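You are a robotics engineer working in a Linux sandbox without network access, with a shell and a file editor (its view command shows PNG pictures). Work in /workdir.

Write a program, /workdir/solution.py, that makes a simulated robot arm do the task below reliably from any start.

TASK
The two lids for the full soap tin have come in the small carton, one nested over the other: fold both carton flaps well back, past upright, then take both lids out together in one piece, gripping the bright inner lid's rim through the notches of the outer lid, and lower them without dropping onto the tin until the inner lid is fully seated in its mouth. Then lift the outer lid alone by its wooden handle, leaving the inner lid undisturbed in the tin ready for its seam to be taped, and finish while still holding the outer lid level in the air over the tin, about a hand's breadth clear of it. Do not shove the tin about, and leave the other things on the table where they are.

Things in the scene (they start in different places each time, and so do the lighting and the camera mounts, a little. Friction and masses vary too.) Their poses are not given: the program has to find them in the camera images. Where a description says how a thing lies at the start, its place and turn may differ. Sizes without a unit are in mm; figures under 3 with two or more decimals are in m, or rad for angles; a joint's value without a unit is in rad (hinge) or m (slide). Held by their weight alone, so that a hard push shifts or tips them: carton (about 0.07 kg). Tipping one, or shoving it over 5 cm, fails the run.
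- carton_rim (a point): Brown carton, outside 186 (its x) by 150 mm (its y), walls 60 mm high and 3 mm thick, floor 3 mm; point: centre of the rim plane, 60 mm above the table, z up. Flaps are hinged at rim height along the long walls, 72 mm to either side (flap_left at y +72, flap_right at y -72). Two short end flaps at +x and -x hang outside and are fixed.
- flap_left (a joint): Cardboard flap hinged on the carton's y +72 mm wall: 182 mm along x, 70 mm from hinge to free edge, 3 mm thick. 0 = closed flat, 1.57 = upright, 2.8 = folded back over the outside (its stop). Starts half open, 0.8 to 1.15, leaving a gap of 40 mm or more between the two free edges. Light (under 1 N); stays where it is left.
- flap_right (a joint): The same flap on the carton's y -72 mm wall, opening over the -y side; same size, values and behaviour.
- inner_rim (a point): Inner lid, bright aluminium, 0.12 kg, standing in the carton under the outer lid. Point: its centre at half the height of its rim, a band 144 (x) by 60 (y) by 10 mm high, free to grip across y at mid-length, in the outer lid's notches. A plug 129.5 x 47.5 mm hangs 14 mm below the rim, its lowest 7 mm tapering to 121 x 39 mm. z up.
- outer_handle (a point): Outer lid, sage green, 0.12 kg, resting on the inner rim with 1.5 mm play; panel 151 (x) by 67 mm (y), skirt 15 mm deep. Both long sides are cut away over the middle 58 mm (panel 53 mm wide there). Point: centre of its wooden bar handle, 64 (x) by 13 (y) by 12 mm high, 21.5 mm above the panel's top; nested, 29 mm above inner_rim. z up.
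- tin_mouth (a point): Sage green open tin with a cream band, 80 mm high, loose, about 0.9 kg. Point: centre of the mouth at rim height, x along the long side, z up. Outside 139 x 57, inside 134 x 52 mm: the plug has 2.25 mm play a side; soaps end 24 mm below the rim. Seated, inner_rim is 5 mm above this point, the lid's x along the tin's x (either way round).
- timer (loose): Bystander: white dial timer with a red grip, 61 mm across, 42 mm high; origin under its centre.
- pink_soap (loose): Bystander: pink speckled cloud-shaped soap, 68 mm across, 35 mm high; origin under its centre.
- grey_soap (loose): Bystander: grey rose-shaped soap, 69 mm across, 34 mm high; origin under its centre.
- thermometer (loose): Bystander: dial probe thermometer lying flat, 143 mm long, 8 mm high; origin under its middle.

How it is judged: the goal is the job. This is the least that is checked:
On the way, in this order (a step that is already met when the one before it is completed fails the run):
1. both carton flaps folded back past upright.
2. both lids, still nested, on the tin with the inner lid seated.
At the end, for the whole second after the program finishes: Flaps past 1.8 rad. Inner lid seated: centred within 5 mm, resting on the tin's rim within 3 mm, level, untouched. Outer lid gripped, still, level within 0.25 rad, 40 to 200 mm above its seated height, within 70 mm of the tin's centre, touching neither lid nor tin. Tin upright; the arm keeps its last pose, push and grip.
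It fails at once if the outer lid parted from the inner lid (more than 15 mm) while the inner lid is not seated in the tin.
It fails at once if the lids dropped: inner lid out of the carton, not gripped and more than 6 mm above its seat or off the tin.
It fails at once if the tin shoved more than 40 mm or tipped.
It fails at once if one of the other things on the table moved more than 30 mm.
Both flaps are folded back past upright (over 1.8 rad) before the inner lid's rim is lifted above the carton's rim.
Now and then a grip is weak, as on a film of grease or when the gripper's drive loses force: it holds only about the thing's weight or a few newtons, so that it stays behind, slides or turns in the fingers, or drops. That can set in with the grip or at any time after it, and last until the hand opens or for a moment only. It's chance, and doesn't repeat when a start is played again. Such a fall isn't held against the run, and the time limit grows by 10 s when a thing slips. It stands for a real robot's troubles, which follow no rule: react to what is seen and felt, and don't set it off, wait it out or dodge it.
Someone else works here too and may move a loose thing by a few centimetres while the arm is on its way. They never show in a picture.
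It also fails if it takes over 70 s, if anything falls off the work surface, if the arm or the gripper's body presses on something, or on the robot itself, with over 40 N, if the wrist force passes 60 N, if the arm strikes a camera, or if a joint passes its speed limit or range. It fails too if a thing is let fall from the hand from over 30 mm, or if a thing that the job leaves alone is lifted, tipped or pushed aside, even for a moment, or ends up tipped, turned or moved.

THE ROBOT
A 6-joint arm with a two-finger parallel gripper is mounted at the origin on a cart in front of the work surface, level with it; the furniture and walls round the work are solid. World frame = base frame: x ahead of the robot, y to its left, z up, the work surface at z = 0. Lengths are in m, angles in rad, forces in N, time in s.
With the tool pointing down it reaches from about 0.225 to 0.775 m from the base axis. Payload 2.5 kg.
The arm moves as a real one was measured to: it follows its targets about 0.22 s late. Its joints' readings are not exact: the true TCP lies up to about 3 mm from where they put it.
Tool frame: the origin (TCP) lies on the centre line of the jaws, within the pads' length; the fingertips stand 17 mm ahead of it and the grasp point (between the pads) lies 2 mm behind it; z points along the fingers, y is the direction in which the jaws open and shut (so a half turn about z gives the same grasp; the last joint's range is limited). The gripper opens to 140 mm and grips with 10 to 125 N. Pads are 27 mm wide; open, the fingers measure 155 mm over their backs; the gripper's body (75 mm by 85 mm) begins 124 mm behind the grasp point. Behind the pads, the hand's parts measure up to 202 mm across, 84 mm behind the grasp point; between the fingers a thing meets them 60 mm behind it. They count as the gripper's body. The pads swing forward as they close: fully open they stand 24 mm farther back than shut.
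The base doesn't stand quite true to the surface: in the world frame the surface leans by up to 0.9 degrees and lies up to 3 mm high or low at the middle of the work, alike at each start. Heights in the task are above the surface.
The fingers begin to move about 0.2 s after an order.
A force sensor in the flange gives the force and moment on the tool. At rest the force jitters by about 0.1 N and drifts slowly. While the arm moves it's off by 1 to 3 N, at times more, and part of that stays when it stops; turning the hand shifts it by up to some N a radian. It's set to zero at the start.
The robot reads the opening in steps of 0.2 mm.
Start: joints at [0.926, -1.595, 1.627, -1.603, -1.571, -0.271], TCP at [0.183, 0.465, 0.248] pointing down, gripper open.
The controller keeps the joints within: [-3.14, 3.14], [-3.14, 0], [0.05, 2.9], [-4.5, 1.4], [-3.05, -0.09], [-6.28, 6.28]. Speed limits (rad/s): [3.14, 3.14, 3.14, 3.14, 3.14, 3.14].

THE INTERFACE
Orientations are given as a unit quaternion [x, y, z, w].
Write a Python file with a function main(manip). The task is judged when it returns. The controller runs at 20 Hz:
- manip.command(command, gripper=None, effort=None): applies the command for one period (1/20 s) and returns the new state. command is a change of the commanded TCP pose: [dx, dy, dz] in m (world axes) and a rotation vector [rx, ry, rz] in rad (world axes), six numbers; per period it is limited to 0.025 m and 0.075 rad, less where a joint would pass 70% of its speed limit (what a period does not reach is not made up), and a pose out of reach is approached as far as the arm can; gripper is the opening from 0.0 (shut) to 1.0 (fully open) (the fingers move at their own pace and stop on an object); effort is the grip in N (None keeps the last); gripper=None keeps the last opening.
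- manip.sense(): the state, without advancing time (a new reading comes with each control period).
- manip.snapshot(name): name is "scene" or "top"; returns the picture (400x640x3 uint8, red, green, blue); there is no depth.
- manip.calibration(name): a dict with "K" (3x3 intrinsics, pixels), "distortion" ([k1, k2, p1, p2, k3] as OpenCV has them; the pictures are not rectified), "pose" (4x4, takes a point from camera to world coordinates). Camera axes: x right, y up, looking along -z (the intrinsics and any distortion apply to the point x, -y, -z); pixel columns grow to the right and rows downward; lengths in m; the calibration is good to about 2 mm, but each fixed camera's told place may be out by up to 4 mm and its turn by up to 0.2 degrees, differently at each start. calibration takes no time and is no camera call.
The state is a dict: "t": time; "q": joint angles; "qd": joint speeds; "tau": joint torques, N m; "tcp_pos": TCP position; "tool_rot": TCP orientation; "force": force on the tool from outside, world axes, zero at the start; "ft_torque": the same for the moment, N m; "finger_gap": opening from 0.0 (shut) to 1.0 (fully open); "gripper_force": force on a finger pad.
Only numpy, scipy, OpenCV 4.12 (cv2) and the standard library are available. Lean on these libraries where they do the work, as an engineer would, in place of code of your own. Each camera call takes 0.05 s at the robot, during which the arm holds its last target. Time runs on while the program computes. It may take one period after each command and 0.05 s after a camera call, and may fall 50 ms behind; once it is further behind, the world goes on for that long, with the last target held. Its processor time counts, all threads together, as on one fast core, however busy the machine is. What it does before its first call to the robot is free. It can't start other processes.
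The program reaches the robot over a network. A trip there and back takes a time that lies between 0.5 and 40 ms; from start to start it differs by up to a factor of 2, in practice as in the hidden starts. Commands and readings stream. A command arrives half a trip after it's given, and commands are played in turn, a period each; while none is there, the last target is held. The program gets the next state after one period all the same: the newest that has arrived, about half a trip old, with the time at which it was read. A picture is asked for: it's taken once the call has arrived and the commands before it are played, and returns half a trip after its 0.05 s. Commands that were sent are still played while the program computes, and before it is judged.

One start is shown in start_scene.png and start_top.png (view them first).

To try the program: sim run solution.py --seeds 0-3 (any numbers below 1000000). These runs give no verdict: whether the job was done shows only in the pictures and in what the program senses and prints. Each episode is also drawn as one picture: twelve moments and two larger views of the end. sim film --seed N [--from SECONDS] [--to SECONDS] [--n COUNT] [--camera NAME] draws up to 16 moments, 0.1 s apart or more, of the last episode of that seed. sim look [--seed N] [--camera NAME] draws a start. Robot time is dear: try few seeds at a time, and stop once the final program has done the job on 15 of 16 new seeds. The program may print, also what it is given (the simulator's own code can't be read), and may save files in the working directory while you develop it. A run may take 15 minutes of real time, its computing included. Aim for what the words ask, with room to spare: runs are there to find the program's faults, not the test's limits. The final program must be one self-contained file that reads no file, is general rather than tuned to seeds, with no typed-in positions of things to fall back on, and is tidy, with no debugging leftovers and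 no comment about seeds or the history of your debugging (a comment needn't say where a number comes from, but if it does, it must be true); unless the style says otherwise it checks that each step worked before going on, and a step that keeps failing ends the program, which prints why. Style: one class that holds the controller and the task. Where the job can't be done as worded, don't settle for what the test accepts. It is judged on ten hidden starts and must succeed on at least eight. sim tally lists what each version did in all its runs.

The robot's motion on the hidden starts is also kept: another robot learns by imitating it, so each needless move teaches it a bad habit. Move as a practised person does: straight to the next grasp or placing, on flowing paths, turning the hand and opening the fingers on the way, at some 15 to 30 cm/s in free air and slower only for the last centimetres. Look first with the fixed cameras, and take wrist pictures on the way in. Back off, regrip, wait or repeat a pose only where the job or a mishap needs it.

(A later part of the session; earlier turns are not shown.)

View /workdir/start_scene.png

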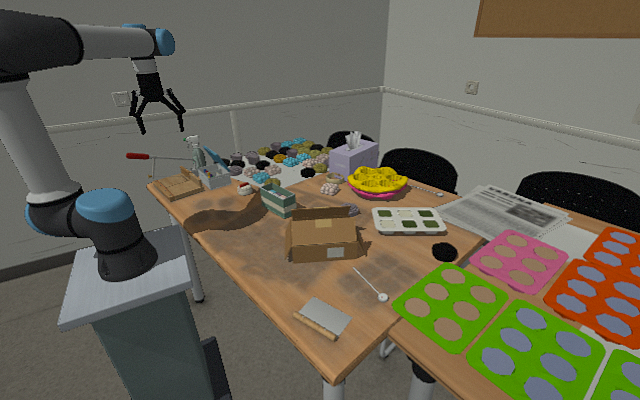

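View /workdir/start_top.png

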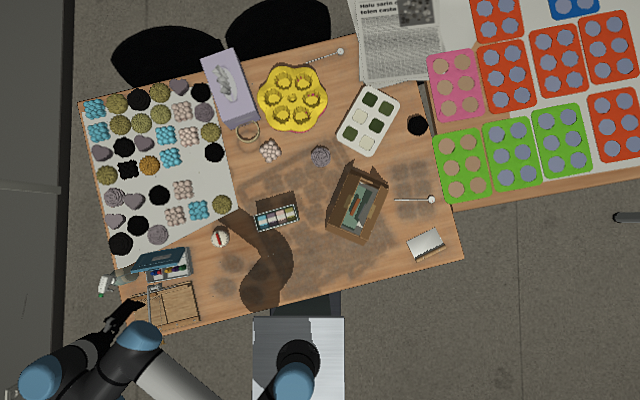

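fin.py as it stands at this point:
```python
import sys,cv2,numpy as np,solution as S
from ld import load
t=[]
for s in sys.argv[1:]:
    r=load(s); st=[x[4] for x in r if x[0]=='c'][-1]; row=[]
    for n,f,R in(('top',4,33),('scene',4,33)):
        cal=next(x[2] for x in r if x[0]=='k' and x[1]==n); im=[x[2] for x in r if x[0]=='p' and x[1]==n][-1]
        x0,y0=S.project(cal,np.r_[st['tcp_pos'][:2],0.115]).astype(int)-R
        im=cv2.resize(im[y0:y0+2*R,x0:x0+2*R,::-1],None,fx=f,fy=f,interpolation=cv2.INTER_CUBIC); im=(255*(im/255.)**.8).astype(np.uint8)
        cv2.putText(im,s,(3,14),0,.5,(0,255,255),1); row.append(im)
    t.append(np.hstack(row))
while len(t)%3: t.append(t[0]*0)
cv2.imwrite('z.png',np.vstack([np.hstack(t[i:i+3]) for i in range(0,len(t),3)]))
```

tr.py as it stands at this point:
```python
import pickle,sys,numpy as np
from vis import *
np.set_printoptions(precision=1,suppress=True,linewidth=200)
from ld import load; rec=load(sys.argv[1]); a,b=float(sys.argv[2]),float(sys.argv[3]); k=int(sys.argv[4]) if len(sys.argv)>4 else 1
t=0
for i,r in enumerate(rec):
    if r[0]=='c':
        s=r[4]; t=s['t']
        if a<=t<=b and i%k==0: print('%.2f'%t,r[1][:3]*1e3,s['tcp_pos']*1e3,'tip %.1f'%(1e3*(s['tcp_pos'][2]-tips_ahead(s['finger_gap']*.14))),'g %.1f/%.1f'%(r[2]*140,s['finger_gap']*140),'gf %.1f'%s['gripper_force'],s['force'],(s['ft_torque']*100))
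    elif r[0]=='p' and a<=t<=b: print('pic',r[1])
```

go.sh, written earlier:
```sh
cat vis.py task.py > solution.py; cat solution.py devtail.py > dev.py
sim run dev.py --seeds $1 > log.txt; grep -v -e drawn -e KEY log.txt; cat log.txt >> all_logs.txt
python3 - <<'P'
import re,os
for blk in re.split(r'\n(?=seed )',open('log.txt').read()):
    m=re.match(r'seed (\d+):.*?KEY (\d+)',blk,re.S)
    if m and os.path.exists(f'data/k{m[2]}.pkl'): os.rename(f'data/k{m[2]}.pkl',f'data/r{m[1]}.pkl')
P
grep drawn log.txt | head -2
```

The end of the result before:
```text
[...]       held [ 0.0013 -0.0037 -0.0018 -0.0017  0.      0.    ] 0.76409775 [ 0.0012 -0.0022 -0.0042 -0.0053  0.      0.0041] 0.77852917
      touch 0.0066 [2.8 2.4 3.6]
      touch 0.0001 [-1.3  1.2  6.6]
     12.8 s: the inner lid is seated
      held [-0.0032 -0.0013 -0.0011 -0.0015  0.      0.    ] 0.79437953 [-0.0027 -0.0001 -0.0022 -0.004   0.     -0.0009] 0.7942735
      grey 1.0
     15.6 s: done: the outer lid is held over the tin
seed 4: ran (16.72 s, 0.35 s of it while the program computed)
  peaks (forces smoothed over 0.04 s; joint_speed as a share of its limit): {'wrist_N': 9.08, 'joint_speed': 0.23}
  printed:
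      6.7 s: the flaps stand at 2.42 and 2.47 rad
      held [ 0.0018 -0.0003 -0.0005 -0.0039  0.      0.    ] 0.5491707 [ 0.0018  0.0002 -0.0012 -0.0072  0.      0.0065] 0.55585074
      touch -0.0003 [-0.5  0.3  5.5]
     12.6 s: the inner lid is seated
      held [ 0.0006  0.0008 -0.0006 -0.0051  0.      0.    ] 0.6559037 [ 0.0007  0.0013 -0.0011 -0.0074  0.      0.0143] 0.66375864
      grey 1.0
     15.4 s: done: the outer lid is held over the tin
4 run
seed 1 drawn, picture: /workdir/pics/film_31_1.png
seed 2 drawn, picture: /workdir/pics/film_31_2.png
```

```bash
cd /workdir; bash go.sh 5-14; python3 fin.py 2 3 4 5 6 7 8 9 10 11 12 13 14
```

View /workdir/z.png

```text
seed 5: ran (15.83 s, 0.32 s of it while the program computed)
  peaks (forces smoothed over 0.04 s; joint_speed as a share of its limit): {'wrist_N': 9.35, 'joint_speed': 0.54}
  printed:
      6.1 s: the flaps stand at 2.41 and 2.43 rad
      held [-0.0012  0.0024 -0.0006  0.0036  0.      0.    ] 0.80850345 [-0.0011  0.0028 -0.0009  0.0032  0.     -0.0116] 0.80556935
      touch 0.0007 [-0.8 -0.2  5.3]
     11.8 s: the inner lid is seated
      held [ 0.0002 -0.0016 -0.0009 -0.001   0.      0.    ] 0.84469384 [ 0.0001 -0.0014 -0.0016 -0.0016  0.      0.0109] 0.8479398
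      grey 1.0
     14.5 s: done: the outer lid is held over the tin
seed 6: ran (18.29 s, 0.47 s of it while the program computed)
  peaks (forces smoothed over 0.04 s; joint_speed as a share of its limit): {'wrist_N': 13.1, 'joint_speed': 0.3}
  printed:
      7.4 s: the flaps stand at 2.41 and 2.57 rad
      held [-0.0021 -0.0049 -0.0001 -0.0048  0.      0.    ] 0.7584543 [-0.0021 -0.0049 -0.0001 -0.0081  0.      0.0019] 0.7632546
      touch -0.0012 [-4.6  0.1  9.2]
     14.2 s: the inner lid is seated
      held [ 0.0014  0.0015  0.0008 -0.0013  0.      0.    ] 0.64166796 [ 0.0012  0.0015  0.0011 -0.0009  0.      0.0095] 0.6416051
      grey 1.0
     17.0 s: done: the outer lid is held over the tin
seed 7: ran (15.69 s, 0.36 s of it while the program computed)
  peaks (forces smoothed over 0.04 s; joint_speed as a share of its limit): {'wrist_N': 11.75, 'joint_speed': 0.2}
  printed:
      5.8 s: the flaps stand at 2.41 and 2.49 rad
      held [-0.0018 -0.0022 -0.0033  0.0053  0.      0.    ] 0.74781543 [-0.0003  0.0004 -0.0063  0.0061  0.      0.0048] 0.80688506
      touch 0.0032 [-0.4  0.7  8. ]
     11.6 s: the inner lid is seated
      held [-0.0005 -0.0014 -0.0038  0.0011  0.      0.    ] 0.7449311 [ 0.0012  0.0011 -0.0061  0.0017  0.      0.0104] 0.77870136
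      grey 1.0
     14.4 s: done: the outer lid is held over the tin
seed 8: ran (17.72 s, 0.43 s of it while the program computed)
  peaks (forces smoothed over 0.04 s; joint_speed as a share of its limit): {'wrist_N': 8.06, 'joint_speed': 0.24}
  printed:
      7.2 s: the flaps stand at 2.39 and 2.51 rad
      held [-0.0014 -0.0018 -0.0002  0.0001  0.      0.    ] 0.6220455 [-0.0015 -0.002  -0.0016 -0.0006  0.      0.0395] 0.6309153
      touch -0.0006 [-0.3 -1.1  5.8]
     13.6 s: the inner lid is seated
      held [-0.0001  0.0022 -0.0008 -0.0015  0.      0.    ] 0.4967842 [-0.000e+00 -4.000e-04  2.000e-04 -4.600e-03  0.000e+00  3.587e-01] 0.4987034
      grey 1.0
     16.4 s: done: the outer lid is held over the tin
seed 9: ran (16.5 s, 0.24 s of it while the program computed)
  peaks (forces smoothed over 0.04 s; joint_speed as a share of its limit): {'wrist_N': 11.85, 'joint_speed': 0.22}
  printed:
      6.0 s: the flaps stand at 2.42 and 2.44 rad
      held [ 0.0003  0.0056 -0.0003  0.0006  0.      0.    ] 0.8072355 [ 0.0007  0.0061 -0.0007  0.0032  0.      0.0033] 0.80688995
      touch 0.0005 [-0.2  0.8  6. ]
     12.4 s: the inner lid is seated
      held [ 0.0012  0.     -0.0002 -0.0058  0.      0.    ] 0.74460375 [ 0.0014  0.0003 -0.0003 -0.006   0.      0.0077] 0.7440771
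      grey 1.0
     15.2 s: done: the outer lid is held over the tin
seed 10: ran (17.67 s, 0.33 s of it while the program computed)
  peaks (forces smoothed over 0.04 s; joint_speed as a share of its limit): {'wrist_N': 6.27, 'joint_speed': 0.23}
  printed:
      7.2 s: the flaps stand at 2.46 and 2.46 rad
      held [ 0.0011 -0.0014 -0.0003 -0.0016  0.      0.    ] 0.5596661 [ 0.0011 -0.0014 -0.0004 -0.0012  0.      0.0218] 0.5710543
      touch -0.0008 [-1.1 -0.7  5. ]
     13.5 s: the inner lid is seated
      held [-0.0003  0.0014  0.0001 -0.0006  0.      0.    ] 0.52845806 [-0.0003  0.0016  0.     -0.0007  0.      0.0026] 0.5294801
      grey 1.0
     16.4 s: done: the outer lid is held over the tin
seed 11: ran (14.34 s, 0.55 s of it while the program computed)
  peaks (forces smoothed over 0.04 s; joint_speed as a share of its limit): {'wrist_N': 18.99, 'joint_speed': 0.37}
  printed:
      7.5 s: the carton moved by 29 mm
      7.5 s: the flaps stand at 1.00 and 2.80 rad
     12.9 s: the carton moved by 18 mm
     12.9 s: stopping: the carton cannot be seen any more
seed 12: ran (17.51 s, 0.38 s of it while the program computed)
  peaks (forces smoothed over 0.04 s; joint_speed as a share of its limit): {'wrist_N': 8.01, 'joint_speed': 0.23}
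  printed:
      7.1 s: the flaps stand at 2.44 and 2.47 rad
      held [ 0.0015 -0.0018 -0.0006  0.0001  0.      0.    ] 0.6339362 [ 0.002  -0.001  -0.0017  0.0018  0.      0.0206] 0.65137464
      touch -0.0009 [-2.1  0.4  5.9]
     13.4 s: the inner lid is seated
      held [-0.0009  0.0032  0.0003 -0.0002  0.      0.    ] 0.51505 [-0.0011  0.0029  0.0006  0.0019  0.      0.0099] 0.5182199
      grey 1.0
     16.2 s: done: the outer lid is held over the tin
seed 13: ran (16.11 s, 0.42 s of it while the program computed)
  peaks (forces smoothed over 0.04 s; joint_speed as a share of its limit): {'wrist_N': 9.59, 'joint_speed': 0.53}
  printed:
      6.0 s: the flaps stand at 2.46 and 2.48 rad
      held [-0.0001  0.0006 -0.0002  0.0027  0.      0.    ] 0.7848437 [-0.0001  0.0006  0.0006  0.0037  0.      0.027 ] 0.79119134
      touch 0.0008 [-1.1  0.   7.6]
     12.0 s: the inner lid is seated
      held [-0.0005 -0.0011 -0.0008 -0.0096  0.      0.    ] 0.8055085 [-0.0004 -0.0007 -0.0016 -0.0127  0.     -0.0057] 0.80586076
      grey 1.0
     14.8 s: done: the outer lid is held over the tin
seed 14: ran (16.77 s, 0.47 s of it while the program computed)
  peaks (forces smoothed over 0.04 s; joint_speed as a share of its limit): {'wrist_N': 5.55, 'joint_speed': 0.18}
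  printed:
      6.5 s: the flaps stand at 2.52 and 2.34 rad
      held [-0.0024 -0.0041 -0.0024 -0.0141  0.      0.    ] 0.7528875 [-0.001  -0.0014 -0.0056 -0.0161  0.     -0.0003] 0.8053899
      touch 0.0037 [-0.1  0.7  3.8]
     12.7 s: the inner lid is seated
      held [-0.0004  0.0001 -0.0034 -0.0151  0.      0.    ] 0.70739466 [ 0.0006  0.002  -0.0054 -0.0153  0.      0.0032] 0.73032695
      grey 1.0
     15.5 s: done: the outer lid is held over the tin
10 run
seed 5 drawn, picture: /workdir/pics/film_41_5.png
seed 6 drawn, picture: /workdir/pics/film_41_6.png
```

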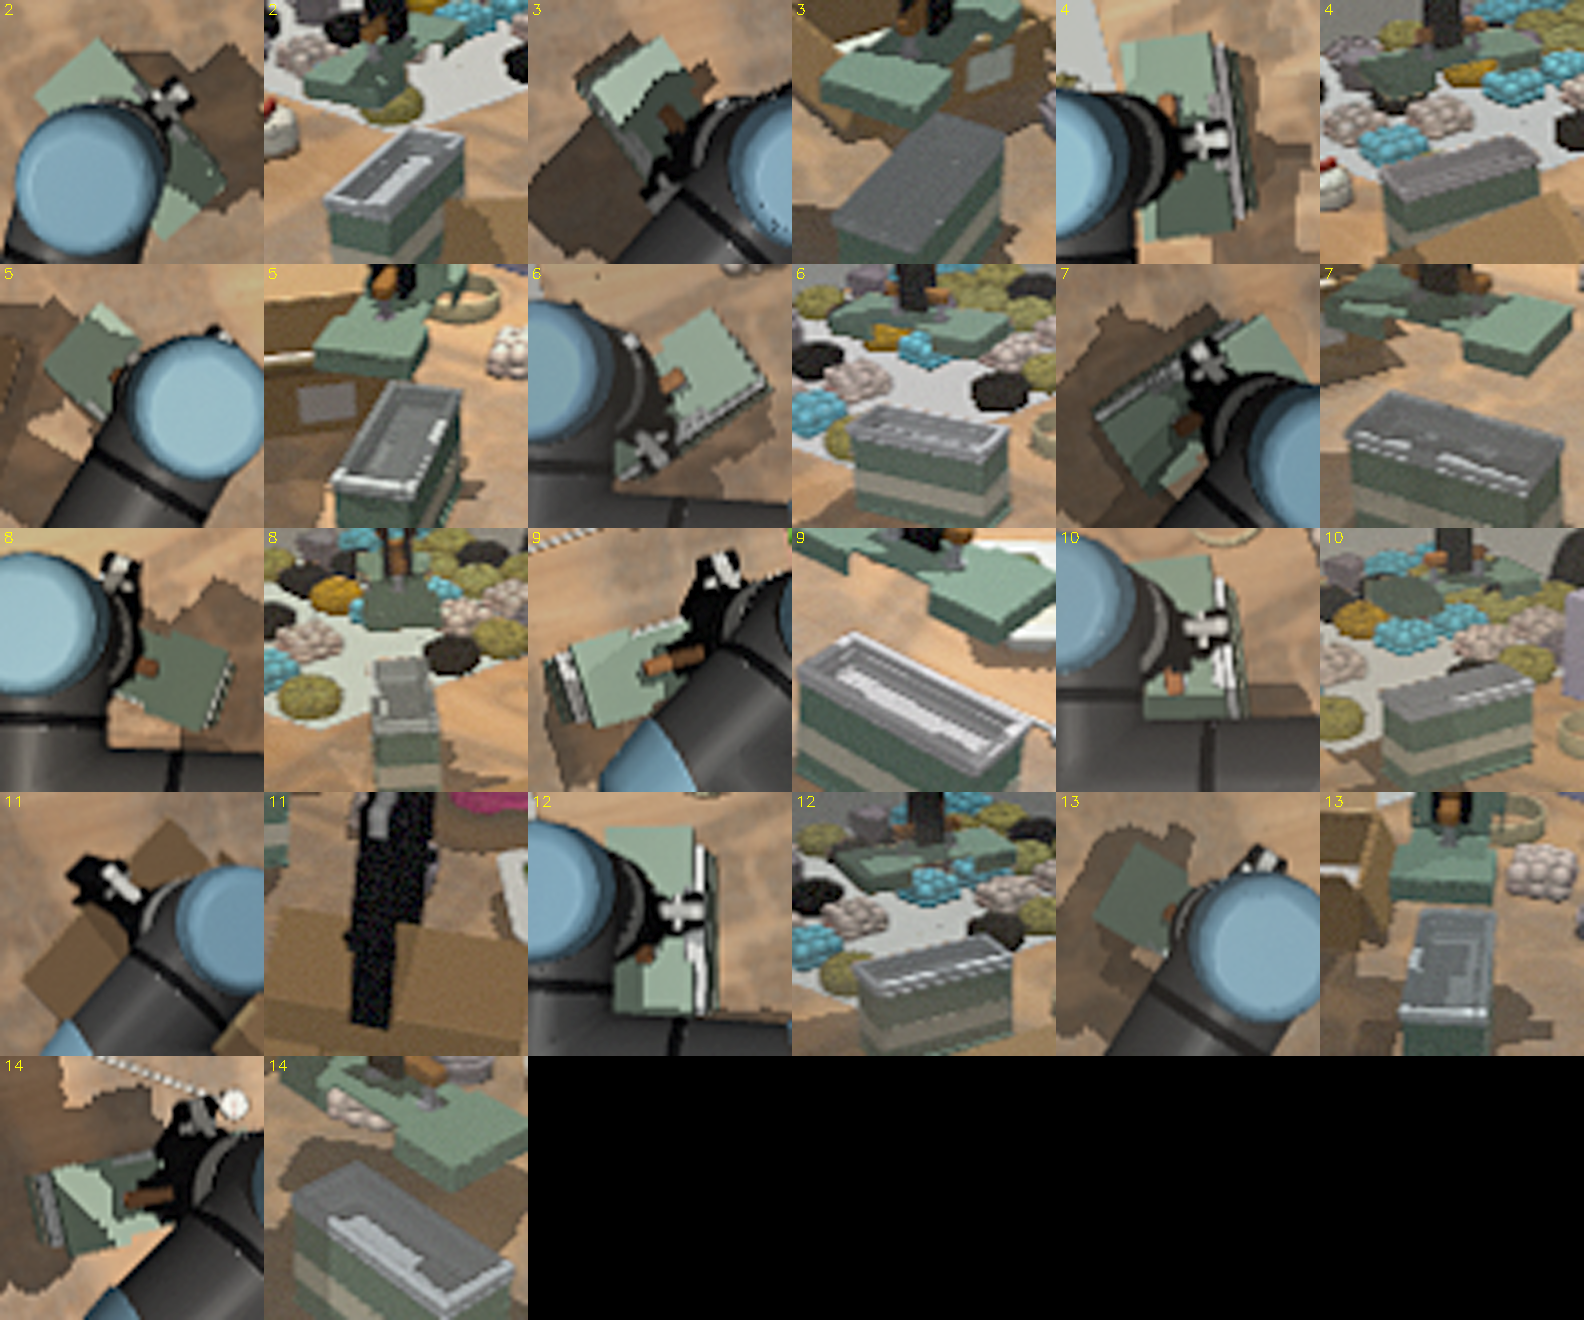

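```bash
cd /workdir; python3 tr.py 7 6.7 8.6; echo; python3 tr.py 7 10.9 12.2;echo;  python3 tr.py 14 7.4 9; echo; python3 tr.py 11 3.5 7.5 2;  python3 rp.py 0 20 11
```

View /workdir/z.png

```text
6.73 [ 0.   0.  -0.7] [424.4 126.3  40.8] tip 30.7 g 84.0/84.0 gf 0.0 [-1.1 -4.4 -0.2] [-8.7  0.8 -3.1]
6.78 [ 0.   0.  -0.2] [424.3 126.3  37.9] tip 27.8 g 84.0/84.0 gf 0.0 [-0.6 -4.2 -0. ] [-8.3  0.5 -3.7]
6.83 [ 0.  0. -0.] [424.3 126.3  35.6] tip 25.5 g 84.0/84.0 gf 0.0 [-0.4 -4.1 -0.3] [-8.2 -0.  -3.4]
6.88 [0. 0. 0.] [424.4 126.3  34. ] tip 23.9 g 55.5/84.0 gf 0.0 [-0.2 -4.1  0.1] [-8.8  0.7 -4.2]
6.93 [0. 0. 0.] [424.3 126.4  32.8] tip 22.7 g 55.5/84.0 gf 0.0 [-0.8 -4.3  0.1] [-9.6  0.5 -3.6]
6.98 [0. 0. 0.] [424.3 126.4  32. ] tip 21.9 g 55.5/84.0 gf 0.0 [-0.7 -4.2  0.8] [-10.3   1.3  -4.4]
7.03 [0. 0. 0.] [424.3 126.4  31.4] tip 21.3 g 55.5/84.0 gf 0.0 [-1.2 -3.7  0.5] [-8.   1.3 -3. ]
7.08 [0. 0. 0.] [424.3 126.4  31.1] tip 19.5 g 55.5/76.1 gf 0.0 [-0.7 -4.2  0.3] [-9.9  0.6 -3.4]
7.13 [0. 0. 0.] [424.3 126.4  30.9] tip 17.4 g 55.5/63.7 gf 0.0 [-0.5 -4.2  0.4] [-9.7  0.2 -3.7]
7.18 [0. 0. 0.] [424.5 126.4  30.9] tip 16.9 g 55.5/59.1 gf 18.2 [-3.3 -3.8  8.9] [ 14.1 101.3  -0.3]
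7.23 [0. 0. 0.] [424.5 126.4  30.9] tip 16.8 g 55.5/59.1 gf 18.3 [-4.4 -3.4 10.1] [  8.  115.5  -0.8]
7.28 [0.  0.  0.2] [424.5 126.4  30.9] tip 16.8 g 55.5/59.1 gf 18.3 [-4.6 -3.6 10.9] [  6.3 131.2  -1.2]
7.33 [0.  0.  0.4] [424.5 126.4  30.9] tip 16.8 g 55.5/59.1 gf 18.3 [-4.4 -3.8 10.9] [  6.2 132.3  -1.7]
7.38 [0.  0.  0.8] [424.5 126.4  30.9] tip 16.8 g 55.5/59.1 gf 18.2 [-3.6 -3.3  8.8] [  7.4 101.1  -1.2]
7.43 [0.  0.  1.5] [424.5 126.4  31. ] tip 16.9 g 55.5/59.1 gf 17.8 [-1.1 -3.4  3.2] [ 9.9 15.5 -1.6]
7.48 [0.  0.  2.4] [424.3 126.4  31.1] tip 17.0 g 55.5/59.1 gf 18.3 [-0.7 -3.9 -2. ] [-8.1  1.8 -3.4]
7.53 [0.  0.  3.6] [424.1 126.4  31.5] tip 17.4 g 55.5/59.1 gf 18.3 [-1.  -4.  -2.1] [-10.1   2.7  -4. ]
7.58 [0. 0. 5.] [424.1 126.4  32.6] tip 18.5 g 55.5/59.1 gf 18.3 [-0.7 -3.9 -2.1] [-8.3  1.3 -3.9]
7.63 [0.  0.  6.3] [424.1 126.4  34.3] tip 20.2 g 55.5/59.1 gf 18.3 [ 0.  -3.8 -2.7] [-9.6  0.6 -4.2]
7.68 [0.  0.  7.6] [424.1 126.4  36.9] tip 22.8 g 55.5/59.1 gf 18.3 [-0.6 -3.4 -3. ] [-8.3  2.  -4. ]
7.73 [0.  0.  8.6] [424.2 126.4  40.5] tip 26.4 g 55.5/59.1 gf 18.3 [-0.1 -3.5 -3.3] [-8.2  1.5 -3.4]
7.78 [0.  0.  9.3] [424.2 126.4  45.1] tip 31.1 g 55.5/59.1 gf 18.3 [ 0.3 -3.7 -3.6] [-9.1  1.1 -3.9]
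7.83 [0.  0.  9.8] [424.3 126.4  50.9] tip 36.9 g 55.5/59.1 gf 18.3 [-0.4 -3.7 -3.8] [-10.    2.6  -3.5]
7.88 [ 0.  0. 10.] [424.5 126.4  57.7] tip 43.7 g 55.5/59.1 gf 18.3 [-0.9 -3.4 -2.5] [-9.7  2.8 -3.6]
7.93 [ 0.  -0.1  9.9] [424.6 126.4  65.4] tip 51.4 g 55.5/59.1 gf 18.3 [-0.6 -3.7 -3.4] [-9.9  1.6 -4.1]
7.98 [ 0.  -0.5  9.6] [424.8 126.4  73.8] tip 59.8 g 55.5/59.1 gf 18.3 [-0.4 -4.3 -2.2] [-9.7 -1.2 -4.2]
8.03 [ 0.1 -1.5  8.9] [424.9 126.3  82.7] tip 68.7 g 55.5/59.1 gf 18.3 [-0.5 -4.6 -2.5] [-8.9  0.9 -4.2]
8.08 [ 0.2 -3.   7.7] [425.1 126.2  91.9] tip 77.8 g 55.5/59.1 gf 18.3 [-1.2 -3.  -2.1] [-5.8  1.8 -3.3]
8.13 [ 0.3 -5.   6.2] [425.2 125.7 101.1] tip 87.0 g 55.5/59.1 gf 18.3 [-0.9 -3.  -1.8] [-3.9  2.2 -2.9]
8.18 [ 0.4 -7.2  4.6] [425.3 124.5 109.9] tip 95.9 g 55.5/59.1 gf 18.3 [-0.8 -3.  -2.6] [ 0.9  1.6 -4.1]
8.23 [ 0.6 -9.3  3. ] [425.5 122.4 118.2] tip 104.1 g 55.5/59.1 gf 18.3 [ 0.3 -3.1 -2.2] [ 4.1  2.6 -4.1]
8.28 [  0.7 -11.1   1.6] [425.7 118.9 125.5] tip 111.4 g 55.5/59.1 gf 18.3 [-0.2 -3.5 -1.5] [ 6.3  3.1 -4.3]
8.33 [  0.8 -12.4   0.6] [426.  113.9 131.7] tip 117.6 g 55.5/59.1 gf 18.3 [-0.2 -2.1 -2.1] [ 9.2  2.1 -2.8]
8.38 [  0.8 -13.1   0.1] [426.4 107.2 136.6] tip 122.5 g 55.5/59.1 gf 18.3 [-0.9 -2.5 -2.2] [ 8.4  3.7 -2.5]
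8.43 [  0.8 -13.4  -0.2] [426.9  98.8 140.3] tip 126.2 g 55.5/59.1 gf 18.3 [-1.4 -2.5 -1.7] [ 6.   2.7 -3. ]
8.48 [  0.8 -13.5  -0.2] [427.6  89.  142.9] tip 128.8 g 55.5/59.1 gf 18.3 [-0.8 -2.6 -2.1] [ 2.3  3.8 -3.6]
8.53 [  0.8 -13.5  -0.2] [428.3  78.2 144.6] tip 130.6 g 55.5/59.1 gf 18.3 [-1.2 -3.3 -1.3] [-0.8  1.4 -4.7]
8.58 [  0.8 -13.5  -0.2] [429.1  66.4 145.7] tip 131.7 g 55.5/59.1 gf 18.3 [-0.6 -2.8 -0.7] [-3.4  2.2 -3.5]

10.91 [ 0.   0.  -1.1] [ 448.4 -232.5  112.7] tip 98.6 g 55.5/58.6 gf 22.0 [-3.3 -4.5 -1.6] [-11.    7.1  -7.5]
10.96 [ 0.   0.  -1.1] [ 448.4 -232.5  111.4] tip 97.3 g 55.5/58.6 gf 22.0 [-3.1 -4.4 -2. ] [-11.4   7.   -6.8]
11.01 [ 0.   0.  -1.1] [ 448.4 -232.4  110.2] tip 96.1 g 55.5/58.6 gf 22.0 [-2.6 -4.3 -2. ] [-11.    6.4  -6. ]
11.06 [ 0.   0.  -1.1] [ 448.4 -232.4  109. ] tip 94.9 g 55.5/58.6 gf 22.0 [-3.3 -4.4 -1.9] [-10.2   7.3  -6.1]
11.11 [ 0.   0.  -1.1] [ 448.3 -232.5  107.9] tip 93.8 g 55.5/58.6 gf 22.2 [-4.5 -6.  -1. ] [-36.1  55.7   1.2]
11.16 [-0.1 -0.1 -1.1] [ 448.2 -232.6  106.8] tip 92.7 g 55.5/58.6 gf 22.2 [-5.2 -6.3  0.7] [-49.5  80.    2.4]
11.21 [-0.2 -0.2 -1.1] [ 448.2 -232.7  105.7] tip 91.6 g 55.5/58.6 gf 22.1 [-4.6 -5.4 -1.5] [-42.2  48.5   1. ]
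11.26 [-0.1 -0.1 -0.4] [ 448.2 -232.6  104.6] tip 90.4 g 55.5/58.6 gf 22.1 [-4.4 -6.2 -1.4] [-40.2  49.1   1. ]
11.31 [-0.1 -0.2 -0.4] [ 448.1 -232.7  103.5] tip 89.3 g 55.5/58.6 gf 22.1 [-4.  -6.  -1.3] [-32.8  41.3  -0.7]
11.36 [-0.1 -0.1 -0.4] [ 448.1 -232.7  102.5] tip 88.4 g 55.5/58.6 gf 22.1 [-3.5 -5.5 -1.6] [-24.3  25.6  -3.5]
11.41 [ 0.   0.  -0.4] [ 448.  -232.7  101.7] tip 87.6 g 55.5/58.6 gf 22.0 [-3.  -5.8 -2.2] [-15.9  10.6  -7.3]
11.46 [ 0.   0.  -0.4] [ 448.  -232.8  101.1] tip 87.0 g 55.5/58.6 gf 22.0 [-2.5 -5.4 -2.1] [-13.    5.4  -7. ]
11.51 [ 0.   0.  -0.4] [ 447.9 -232.9  100.5] tip 86.4 g 55.5/58.6 gf 22.1 [-2.8 -5.  -1.6] [-11.8   5.6  -6.9]
11.56 [ 0.   0.  -0.4] [ 447.9 -233.   100.2] tip 86.1 g 55.5/58.6 gf 22.7 [-3.8 -4.   6.7] [ 20.3  53.8 -12.7]
11.61 [0.1 0.2 1.8] [ 448.1 -233.2  100.1] tip 86.0 g 55.5/58.6 gf 23.0 [-4.3 -3.5 10.9] [ 37.8  85.3 -13.8]
11.66 [0. 0. 0.] [ 448.2 -233.4  100.1] tip 86.0 g 74.0/58.6 gf 23.1 [-4.4 -2.9 13. ] [ 45.7  97.4 -14.8]
11.71 [0. 0. 0.] [ 448.2 -233.4  100.1] tip 86.0 g 74.0/58.6 gf 22.9 [-3.9 -3.6  9.5] [ 20.3  66.3 -14. ]
11.76 [0. 0. 0.] [ 448.2 -233.3  100.2] tip 86.1 g 74.0/58.6 gf 22.6 [-2.8 -4.9  6.4] [-11.1  27.2 -13.4]
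11.81 [0. 0. 0.] [ 448.2 -233.3  100.2] tip 86.1 g 74.0/58.6 gf 22.5 [-2.3 -5.6  4. ] [-31.2   1.5 -11. ]
11.86 [0. 0. 0.] [ 448.  -233.1  100.1] tip 87.0 g 74.0/66.5 gf 0.0 [-3.2 -4.9  0.3] [-10.3   9.3  -7.4]
11.91 [ 0.  -0.   0.4] [ 447.9 -233.1  100.1] tip 88.1 g 74.0/73.6 gf 0.0 [-3.1 -5.1  0.2] [-11.4   6.7  -8. ]
11.96 [ 0.  -0.   1.7] [ 447.9 -233.   100.1] tip 88.2 g 74.0/73.9 gf 0.0 [-3.1 -5.2  0.1] [-12.6   6.6  -7.1]
12.01 [ 0.  -0.   3.3] [ 447.9 -233.   100.3] tip 88.3 g 74.0/73.9 gf 0.0 [-2.8 -5.3 -0.2] [-12.5   6.5  -7.5]
12.06 [ 0.  -0.   4.6] [ 447.9 -233.   100.8] tip 88.9 g 74.0/73.9 gf 0.0 [-3.  -5.2 -0.6] [-12.8   6.7  -7.5]
12.11 [ 0.  -0.   4.7] [ 447.9 -233.   102. ] tip 90.1 g 74.0/73.9 gf 0.0 [-2.9 -4.8 -0.5] [-12.1   6.3  -7.4]
12.16 [ 0.  -0.   3.7] [ 447.9 -233.   104. ] tip 92.1 g 73.4/73.9 gf 0.0 [-2.9 -4.8 -0.3] [-11.5   6.6  -7.4]

7.44 [ 0.   0.  -0.7] [626.5  86.   40.8] tip 30.7 g 84.0/84.0 gf 0.0 [-0.5  0.7 -0.6] [-1.1 -1.1  1.4]
7.49 [ 0.   0.  -0.2] [626.4  86.   37.9] tip 27.8 g 84.0/84.0 gf 0.0 [ 0.   1.1 -0. ] [-1.3 -0.9 -0.4]
7.54 [ 0.  0. -0.] [626.5  85.9  35.7] tip 25.6 g 84.0/84.0 gf 0.0 [-0.7  1.2 -0.2] [-1.6 -1.2  1.1]
7.59 [0. 0. 0.] [626.4  85.9  33.9] tip 23.8 g 55.5/84.0 gf 0.0 [-0.7  1.1 -0.3] [-1.7 -0.2  0.9]
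7.64 [0. 0. 0.] [626.4  85.9  32.7] tip 22.6 g 55.5/84.0 gf 0.0 [-0.8  1.3 -0.1] [-1.  -1.3  2. ]
7.69 [0. 0. 0.] [626.4  85.9  31.9] tip 21.8 g 55.5/84.0 gf 0.0 [-0.2  1.1 -0.7] [-1.1 -0.7 -0.2]
7.74 [0. 0. 0.] [626.4  85.9  31.4] tip 21.3 g 55.5/84.0 gf 0.0 [-0.4  1.  -0.4] [-0.6 -0.5  0.5]
7.79 [0. 0. 0.] [626.4  85.9  31.1] tip 19.5 g 55.5/76.1 gf 0.0 [-0.6  0.9 -0.4] [-1.4 -1.4  1. ]
7.84 [0. 0. 0.] [626.4  85.9  30.8] tip 17.4 g 55.5/63.9 gf 2.3 [-2.  -0.4  3.1] [-123.6   53.     4.7]
7.89 [0. 0. 0.] [626.6  85.9  31. ] tip 16.9 g 55.5/58.9 gf 20.1 [-1.5  0.9  6.6] [-16.   44.4   1.1]
7.94 [ 0. -0.  0.] [626.6  85.9  30.9] tip 16.8 g 55.5/58.9 gf 19.8 [-1.8  0.9  5.7] [-12.7  49.6   0.4]
7.99 [ 0.  -0.   0.2] [626.6  85.9  30.9] tip 16.8 g 55.5/58.9 gf 19.9 [-1.9  0.8  5.5] [-13.   58.    0.1]
8.04 [ 0.  -0.   0.4] [626.6  85.9  30.9] tip 16.8 g 55.5/58.9 gf 19.9 [-2.1  0.8  5.3] [-12.8  56.4  -1.4]
8.09 [ 0.  -0.   0.8] [626.6  85.9  30.9] tip 16.9 g 55.5/58.9 gf 19.8 [-1.3  0.7  4.2] [-14.3  39.5  -0.3]
8.14 [ 0.  -0.   1.5] [626.6  85.9  31. ] tip 16.9 g 55.5/58.9 gf 19.5 [0.2 0.8 0.8] [-15.5 -15.6   0.1]
8.19 [ 0.  -0.   2.4] [626.4  85.9  31.1] tip 17.0 g 55.5/58.9 gf 19.3 [ 0.   1.1 -2.4] [-1.  -0.4 -0.5]
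8.24 [ 0.  -0.   3.6] [626.2  85.9  31.4] tip 17.3 g 55.5/58.9 gf 19.3 [-0.4  1.3 -3.1] [-1.3  2.   0.7]
8.29 [ 0. -0.  5.] [626.2  85.9  32.4] tip 18.3 g 55.5/58.9 gf 19.3 [-0.8  1.  -2.5] [-0.8  1.2  0.9]
8.34 [ 0.  -0.   6.3] [626.2  85.9  34.1] tip 20.0 g 55.5/58.9 gf 19.3 [-0.8  1.8 -2.6] [-1.3 -0.1  2.3]
8.39 [ 0.  -0.   7.6] [626.2  85.9  36.7] tip 22.6 g 55.5/58.9 gf 19.3 [-1.1  0.6 -3.2] [-1.7  0.6  1. ]
8.44 [ 0.  -0.   8.6] [626.2  85.9  40.3] tip 26.2 g 55.5/58.9 gf 19.3 [-0.5  1.2 -3.4] [-1.7  0.6  0.6]
8.49 [ 0.  -0.   9.3] [626.3  85.9  45. ] tip 30.9 g 55.5/58.9 gf 19.3 [-0.3  1.3 -2.9] [-1.5  0.8  0.4]
8.54 [ 0.  -0.   9.8] [626.3  85.9  50.7] tip 36.7 g 55.5/58.9 gf 19.3 [-0.7  0.6 -3.7] [-3.2  1.5  0.9]
8.59 [ 0. -0. 10.] [626.4  85.9  57.6] tip 43.5 g 55.5/58.9 gf 19.3 [-0.4  0.6 -3.6] [-0.8  0.4  0.2]
8.64 [-0.  -0.1  9.9] [626.6  85.9  65.3] tip 51.2 g 55.5/58.9 gf 19.3 [-0.8  0.6 -3.7] [-3.1  0.1  1.1]
8.69 [-0.1 -0.5  9.6] [626.7  85.9  73.7] tip 59.6 g 55.5/58.9 gf 19.3 [-0.1  1.5 -3. ] [-2.1  0.5  1. ]
8.74 [-0.4 -1.4  8.9] [626.8  85.8  82.6] tip 68.5 g 55.5/58.9 gf 19.3 [ 0.6  1.  -3.1] [-1.7 -0.  -0.2]
8.79 [-0.8 -2.9  7.7] [626.9  85.6  91.8] tip 77.7 g 55.5/58.9 gf 19.3 [-0.3  1.1 -2.9] [ 0.6 -1.   1.4]
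8.84 [-1.4 -4.8  6.3] [626.8  85.1 101. ] tip 86.9 g 55.5/58.9 gf 19.3 [-0.1  0.9 -2.4] [ 4.4 -1.6 -0.1]
8.89 [-2.  -6.9  4.6] [626.5  84.1 109.9] tip 95.8 g 55.5/58.9 gf 19.3 [ 0.3  1.3 -2.5] [ 7.3 -2.2  0.5]
8.94 [-2.6 -8.9  3. ] [626.   82.  118.2] tip 104.1 g 55.5/58.9 gf 19.3 [-0.4  1.8 -2.6] [11.7 -2.7 -0. ]
8.99 [ -3.1 -10.7   1.6] [625.   78.7 125.5] tip 111.4 g 55.5/58.9 gf 19.3 [ 0.7  2.1 -2.1] [14.6 -4.5  1.2]

3.52 [  5.1 -10.1  -1.1] [ 516.2 -198.9  176.3] tip 159.4 g 10.4/19.2 gf 0.0 [2.8 0.4 1.5] [-1.1  0.6 -2.4]
3.62 [ 3.4 -6.7 -0.7] [ 527.7 -222.2  173.7] tip 156.7 g 7.0/14.9 gf 0.0 [3.7 1.2 0.6] [-6.4 -2.6 -2.7]
3.73 [ 1.5 -2.9 -0.3] [ 537.9 -242.9  171.3] tip 154.3 g 4.9/10.7 gf 0.0 [2.2 1.3 0.4] [-11.1  -4.   -2.4]
3.83 [ 0.3 -0.6 -0.1] [ 545.5 -258.7  169.3] tip 152.3 g 4.1/7.1 gf 0.0 [ 3.6  0.1 -0.7] [-12.8  -4.5  -2.9]
pic top
pic scene
4.20 [-0.5 -0.7 -0.4] [ 554.  -276.7  167. ] tip 150.1 g 4.0/4.0 gf 0.0 [2.6 1.6 0.1] [-2.   1.  -3.1]
4.30 [-2.  -2.7 -1.7] [ 554.1 -277.5  166.8] tip 149.9 g 4.0/4.0 gf 0.0 [ 2.7  1.8 -0.1] [ 1.2 -0.7 -2.1]
4.40 [-2.5 -3.3 -3.7] [ 553.2 -279.2  165.9] tip 149.0 g 4.0/4.0 gf 0.0 [3.4 2.  0.7] [ 3.9 -2.3 -3.2]
4.50 [-1.1 -1.5 -6.5] [ 550.5 -283.   163.1] tip 146.2 g 4.0/4.0 gf 0.0 [3.1 1.4 0.9] [ 0.8 -0.1 -3.8]
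4.60 [ 0.1  0.1 -7.7] [ 547.2 -287.7  157.1] tip 140.1 g 4.1/4.0 gf 0.0 [2.2 1.7 1.3] [-3.2  3.1 -2.7]
4.70 [ 1.   1.3 -5. ] [ 544.8 -291.1  147. ] tip 130.0 g 6.1/4.0 gf 0.0 [2.9 1.  0.5] [-5.7  5.8 -3. ]
4.80 [ 1.8  2.3 -2. ] [ 543.9 -292.3  134.9] tip 118.0 g 13.2/4.0 gf 0.0 [2.7 1.4 0.6] [-5.8  4.1 -2.5]
4.90 [ 1.7  2.2 -0.8] [ 545.  -290.9  125. ] tip 108.0 g 24.4/5.9 gf 1.2 [3.5 2.9 1.8] [ 42.1 -34.3  -1.7]
5.00 [0.8 1.1 0.4] [ 547.1 -287.9  118.2] tip 101.2 g 37.2/12.6 gf 0.3 [2.8 0.4 0.8] [ 6.4 -4.2 -1.4]
5.10 [0.1 0.1 1.4] [ 549.6 -284.4  114.6] tip 97.8 g 52.0/23.2 gf 0.3 [2.1 1.  1. ] [ 5.6 -5.5 -1.8]
5.20 [0.  0.  1.4] [ 551.5 -281.9  113.8] tip 97.5 g 67.8/35.6 gf 1.7 [3.7 2.  2.2] [ 36.4 -28.6  -0.8]
5.30 [ 0.   0.  -0.1] [ 552.6 -280.5  115. ] tip 99.9 g 83.8/49.9 gf 1.4 [4.  3.  1.6] [ 49.  -37.   -0.9]
5.40 [ 0.  0. -2.] [ 553.  -280.   116.5] tip 103.3 g 99.8/65.6 gf 1.1 [4.1 2.9 1.4] [ 45.5 -31.9  -1.1]
5.50 [-0.1 -0.1 -2.7] [ 553.3 -279.8  116.6] tip 106.0 g 115.8/81.5 gf 1.5 [3.8 2.7 1.6] [ 42.6 -31.8  -1.2]
5.60 [-1.1 -1.4 -3. ] [ 553.4 -279.7  114.5] tip 107.3 g 130.3/97.5 gf 1.4 [4.  2.5 2.3] [ 42.1 -33.   -1.6]
5.70 [-2.4 -3.2 -3.4] [ 553.  -280.2  110.4] tip 107.6 g 138.4/113.6 gf 1.4 [4.1 2.3 2.2] [ 45.6 -33.4  -1.5]
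5.80 [-2.9 -3.9 -3.6] [ 551.3 -282.5  105.3] tip 107.4 g 140.0/128.6 gf 1.2 [4.  2.  2.4] [ 26.3 -18.7  -1.7]
5.90 [-2.5 -3.3 -3.2] [ 547.8 -287.2   99.1] tip 104.9 g 140.0/137.9 gf 0.9 [4.2 2.6 2.5] [ 25.1 -17.5  -1.3]
6.00 [-1.  -1.3 -1.8] [ 543.1 -293.3   92.5] tip 99.1 g 140.0/140.0 gf 0.9 [4.  2.7 1.5] [ 27.9 -21.   -2.1]
6.10 [1.3 1.7 0.7] [ 539.1 -298.9   86.7] tip 93.2 g 140.0/140.0 gf 2.6 [6.2 3.  3.3] [  52.1 -117.8    8.6]
6.20 [3.1 4.2 3.2] [ 536.6 -302.2   82.7] tip 89.3 g 140.0/140.0 gf 2.0 [5.7 2.6 2.1] [ 32.3 -92.7   7.6]
6.30 [3.7 4.9 3.3] [ 537.1 -301.1   82.2] tip 88.7 g 140.0/140.0 gf 1.4 [5.5 1.2 0.4] [ 10.7 -88.7  10.2]
6.40 [3.5 4.6 0.5] [ 541.  -296.2   85.4] tip 92.0 g 140.0/140.0 gf 0.0 [1.9 0.3 0.2] [-10.9  18.8  -1.5]
6.50 [ 3.2  4.3 -2.3] [ 546.4 -288.9   89.4] tip 96.0 g 140.0/140.0 gf 0.0 [1.7 1.3 0. ] [-2.9  1.3 -2.9]
6.60 [ 3.   4.  -2.8] [ 552.8 -280.6   91.2] tip 97.8 g 140.0/140.0 gf 0.0 [2.4 1.5 0.8] [-1.   1.4 -1.8]
6.70 [ 1.9  2.5 -2.2] [ 559.2 -272.1   89.6] tip 96.2 g 140.0/140.0 gf 0.0 [ 2.8  1.3 -0.7] [-0.7 -0.3 -1.8]
6.80 [ 0.   0.  -0.8] [ 565.  -264.3   86. ] tip 92.5 g 139.6/140.0 gf 0.0 [ 2.9  1.3 -0.5] [ 3.3 -2.3 -2.1]
6.90 [-1.7 -2.3  0.9] [ 569.2 -258.7   82.3] tip 88.9 g 135.1/140.0 gf 0.0 [3.6 1.2 0.4] [ 6.8 -4.7 -2. ]
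7.00 [-2.6 -3.4  1.9] [ 570.6 -256.6   80.2] tip 86.6 g 123.3/139.7 gf 0.0 [3.2 2.  0.3] [ 6.5 -4.  -2.7]
7.10 [-2.5 -3.4  1.9] [ 569.2 -258.4   80.3] tip 85.1 g 107.6/135.5 gf 0.0 [2.6 1.4 0.1] [ 5.1 -3.  -2.2]
7.20 [-1.6 -2.2  1.2] [ 565.9 -262.9   82.4] tip 83.2 g 93.3/124.8 gf 0.0 [ 2.9  1.6 -0.2] [ 0.5 -0.7 -2.5]
7.30 [-0.4 -0.5  0.3] [ 561.9 -268.3   85.3] tip 81.3 g 85.5/109.9 gf 0.0 [2.7 0.8 0.1] [-3.   2.4 -2.9]
pic top
pic scene
11 carton_shape 0.1 [ 0.553  -0.2795  0.06   -0.6468  0.      0.      1.0269  0.9424] d [-0.002   0.0005  0.      0.0186  0.      0.      0.0269 -0.0576] 0.58
11 tin_shape 0.1 [ 0.5524  0.0164  0.08   -0.2906  0.      0.    ] d [-0.0016  0.0014  0.      0.0236  0.      0.    ] 0.56
11 lid_shape 0.1 [ 0.5549 -0.2772  0.022  -0.6966  0.      0.    ] d [-0.0001  0.0028  0.      0.0288  0.      0.    ] 0.64
11 carton_shape 4.0 [ 0.5532 -0.2796  0.06   -0.6484  0.      0.      1.0217  1.0121] d [ 0.0002 -0.0001  0.     -0.0016  0.      0.     -0.0052  0.0697] 0.53
11 carton_shape 7.5 [ 0.558  -0.2825  0.06   -0.6649  0.      0.      2.2161  2.4366] d [ 0.0048 -0.0029  0.     -0.0166  0.      0.     -0.2339 -0.0134] 0.12
11 carton_shape 7.5 [ 0.5392 -0.305   0.06   -0.7286  0.      0.      2.0562  2.5942] d [ 0.006   0.0026  0.     -0.0203  0.      0.     -0.3938  0.1442] 0.23
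  7.5 s: the carton moved by 29 mm
  7.5 s: the flaps stand at 1.00 and 2.80 rad
11 carton_shape 9.6 [ 0.5401 -0.3054  0.06   -0.7388  0.      0.      0.9773  2.7308] d [ 0.0009 -0.0004  0.     -0.0102  0.      0.     -0.0227 -0.0692] 0.27
11 carton_shape 12.9 [ 0.5376 -0.3106  0.06   -0.6985  0.      0.      2.1303  2.3475] d [-0.0025 -0.0052  0.      0.0403  0.      0.     -0.3197 -0.1025] 0.12
11 carton_shape 12.9 [ 0.5274 -0.3178  0.06   -0.7388  0.      0.      2.3431  2.6122] d [ 0.0033 -0.0004  0.     -0.06    0.      0.     -0.1069  0.1622] 0.20
 12.9 s: the carton moved by 18 mm
 12.9 s: stopping: the carton cannot be seen any more
```

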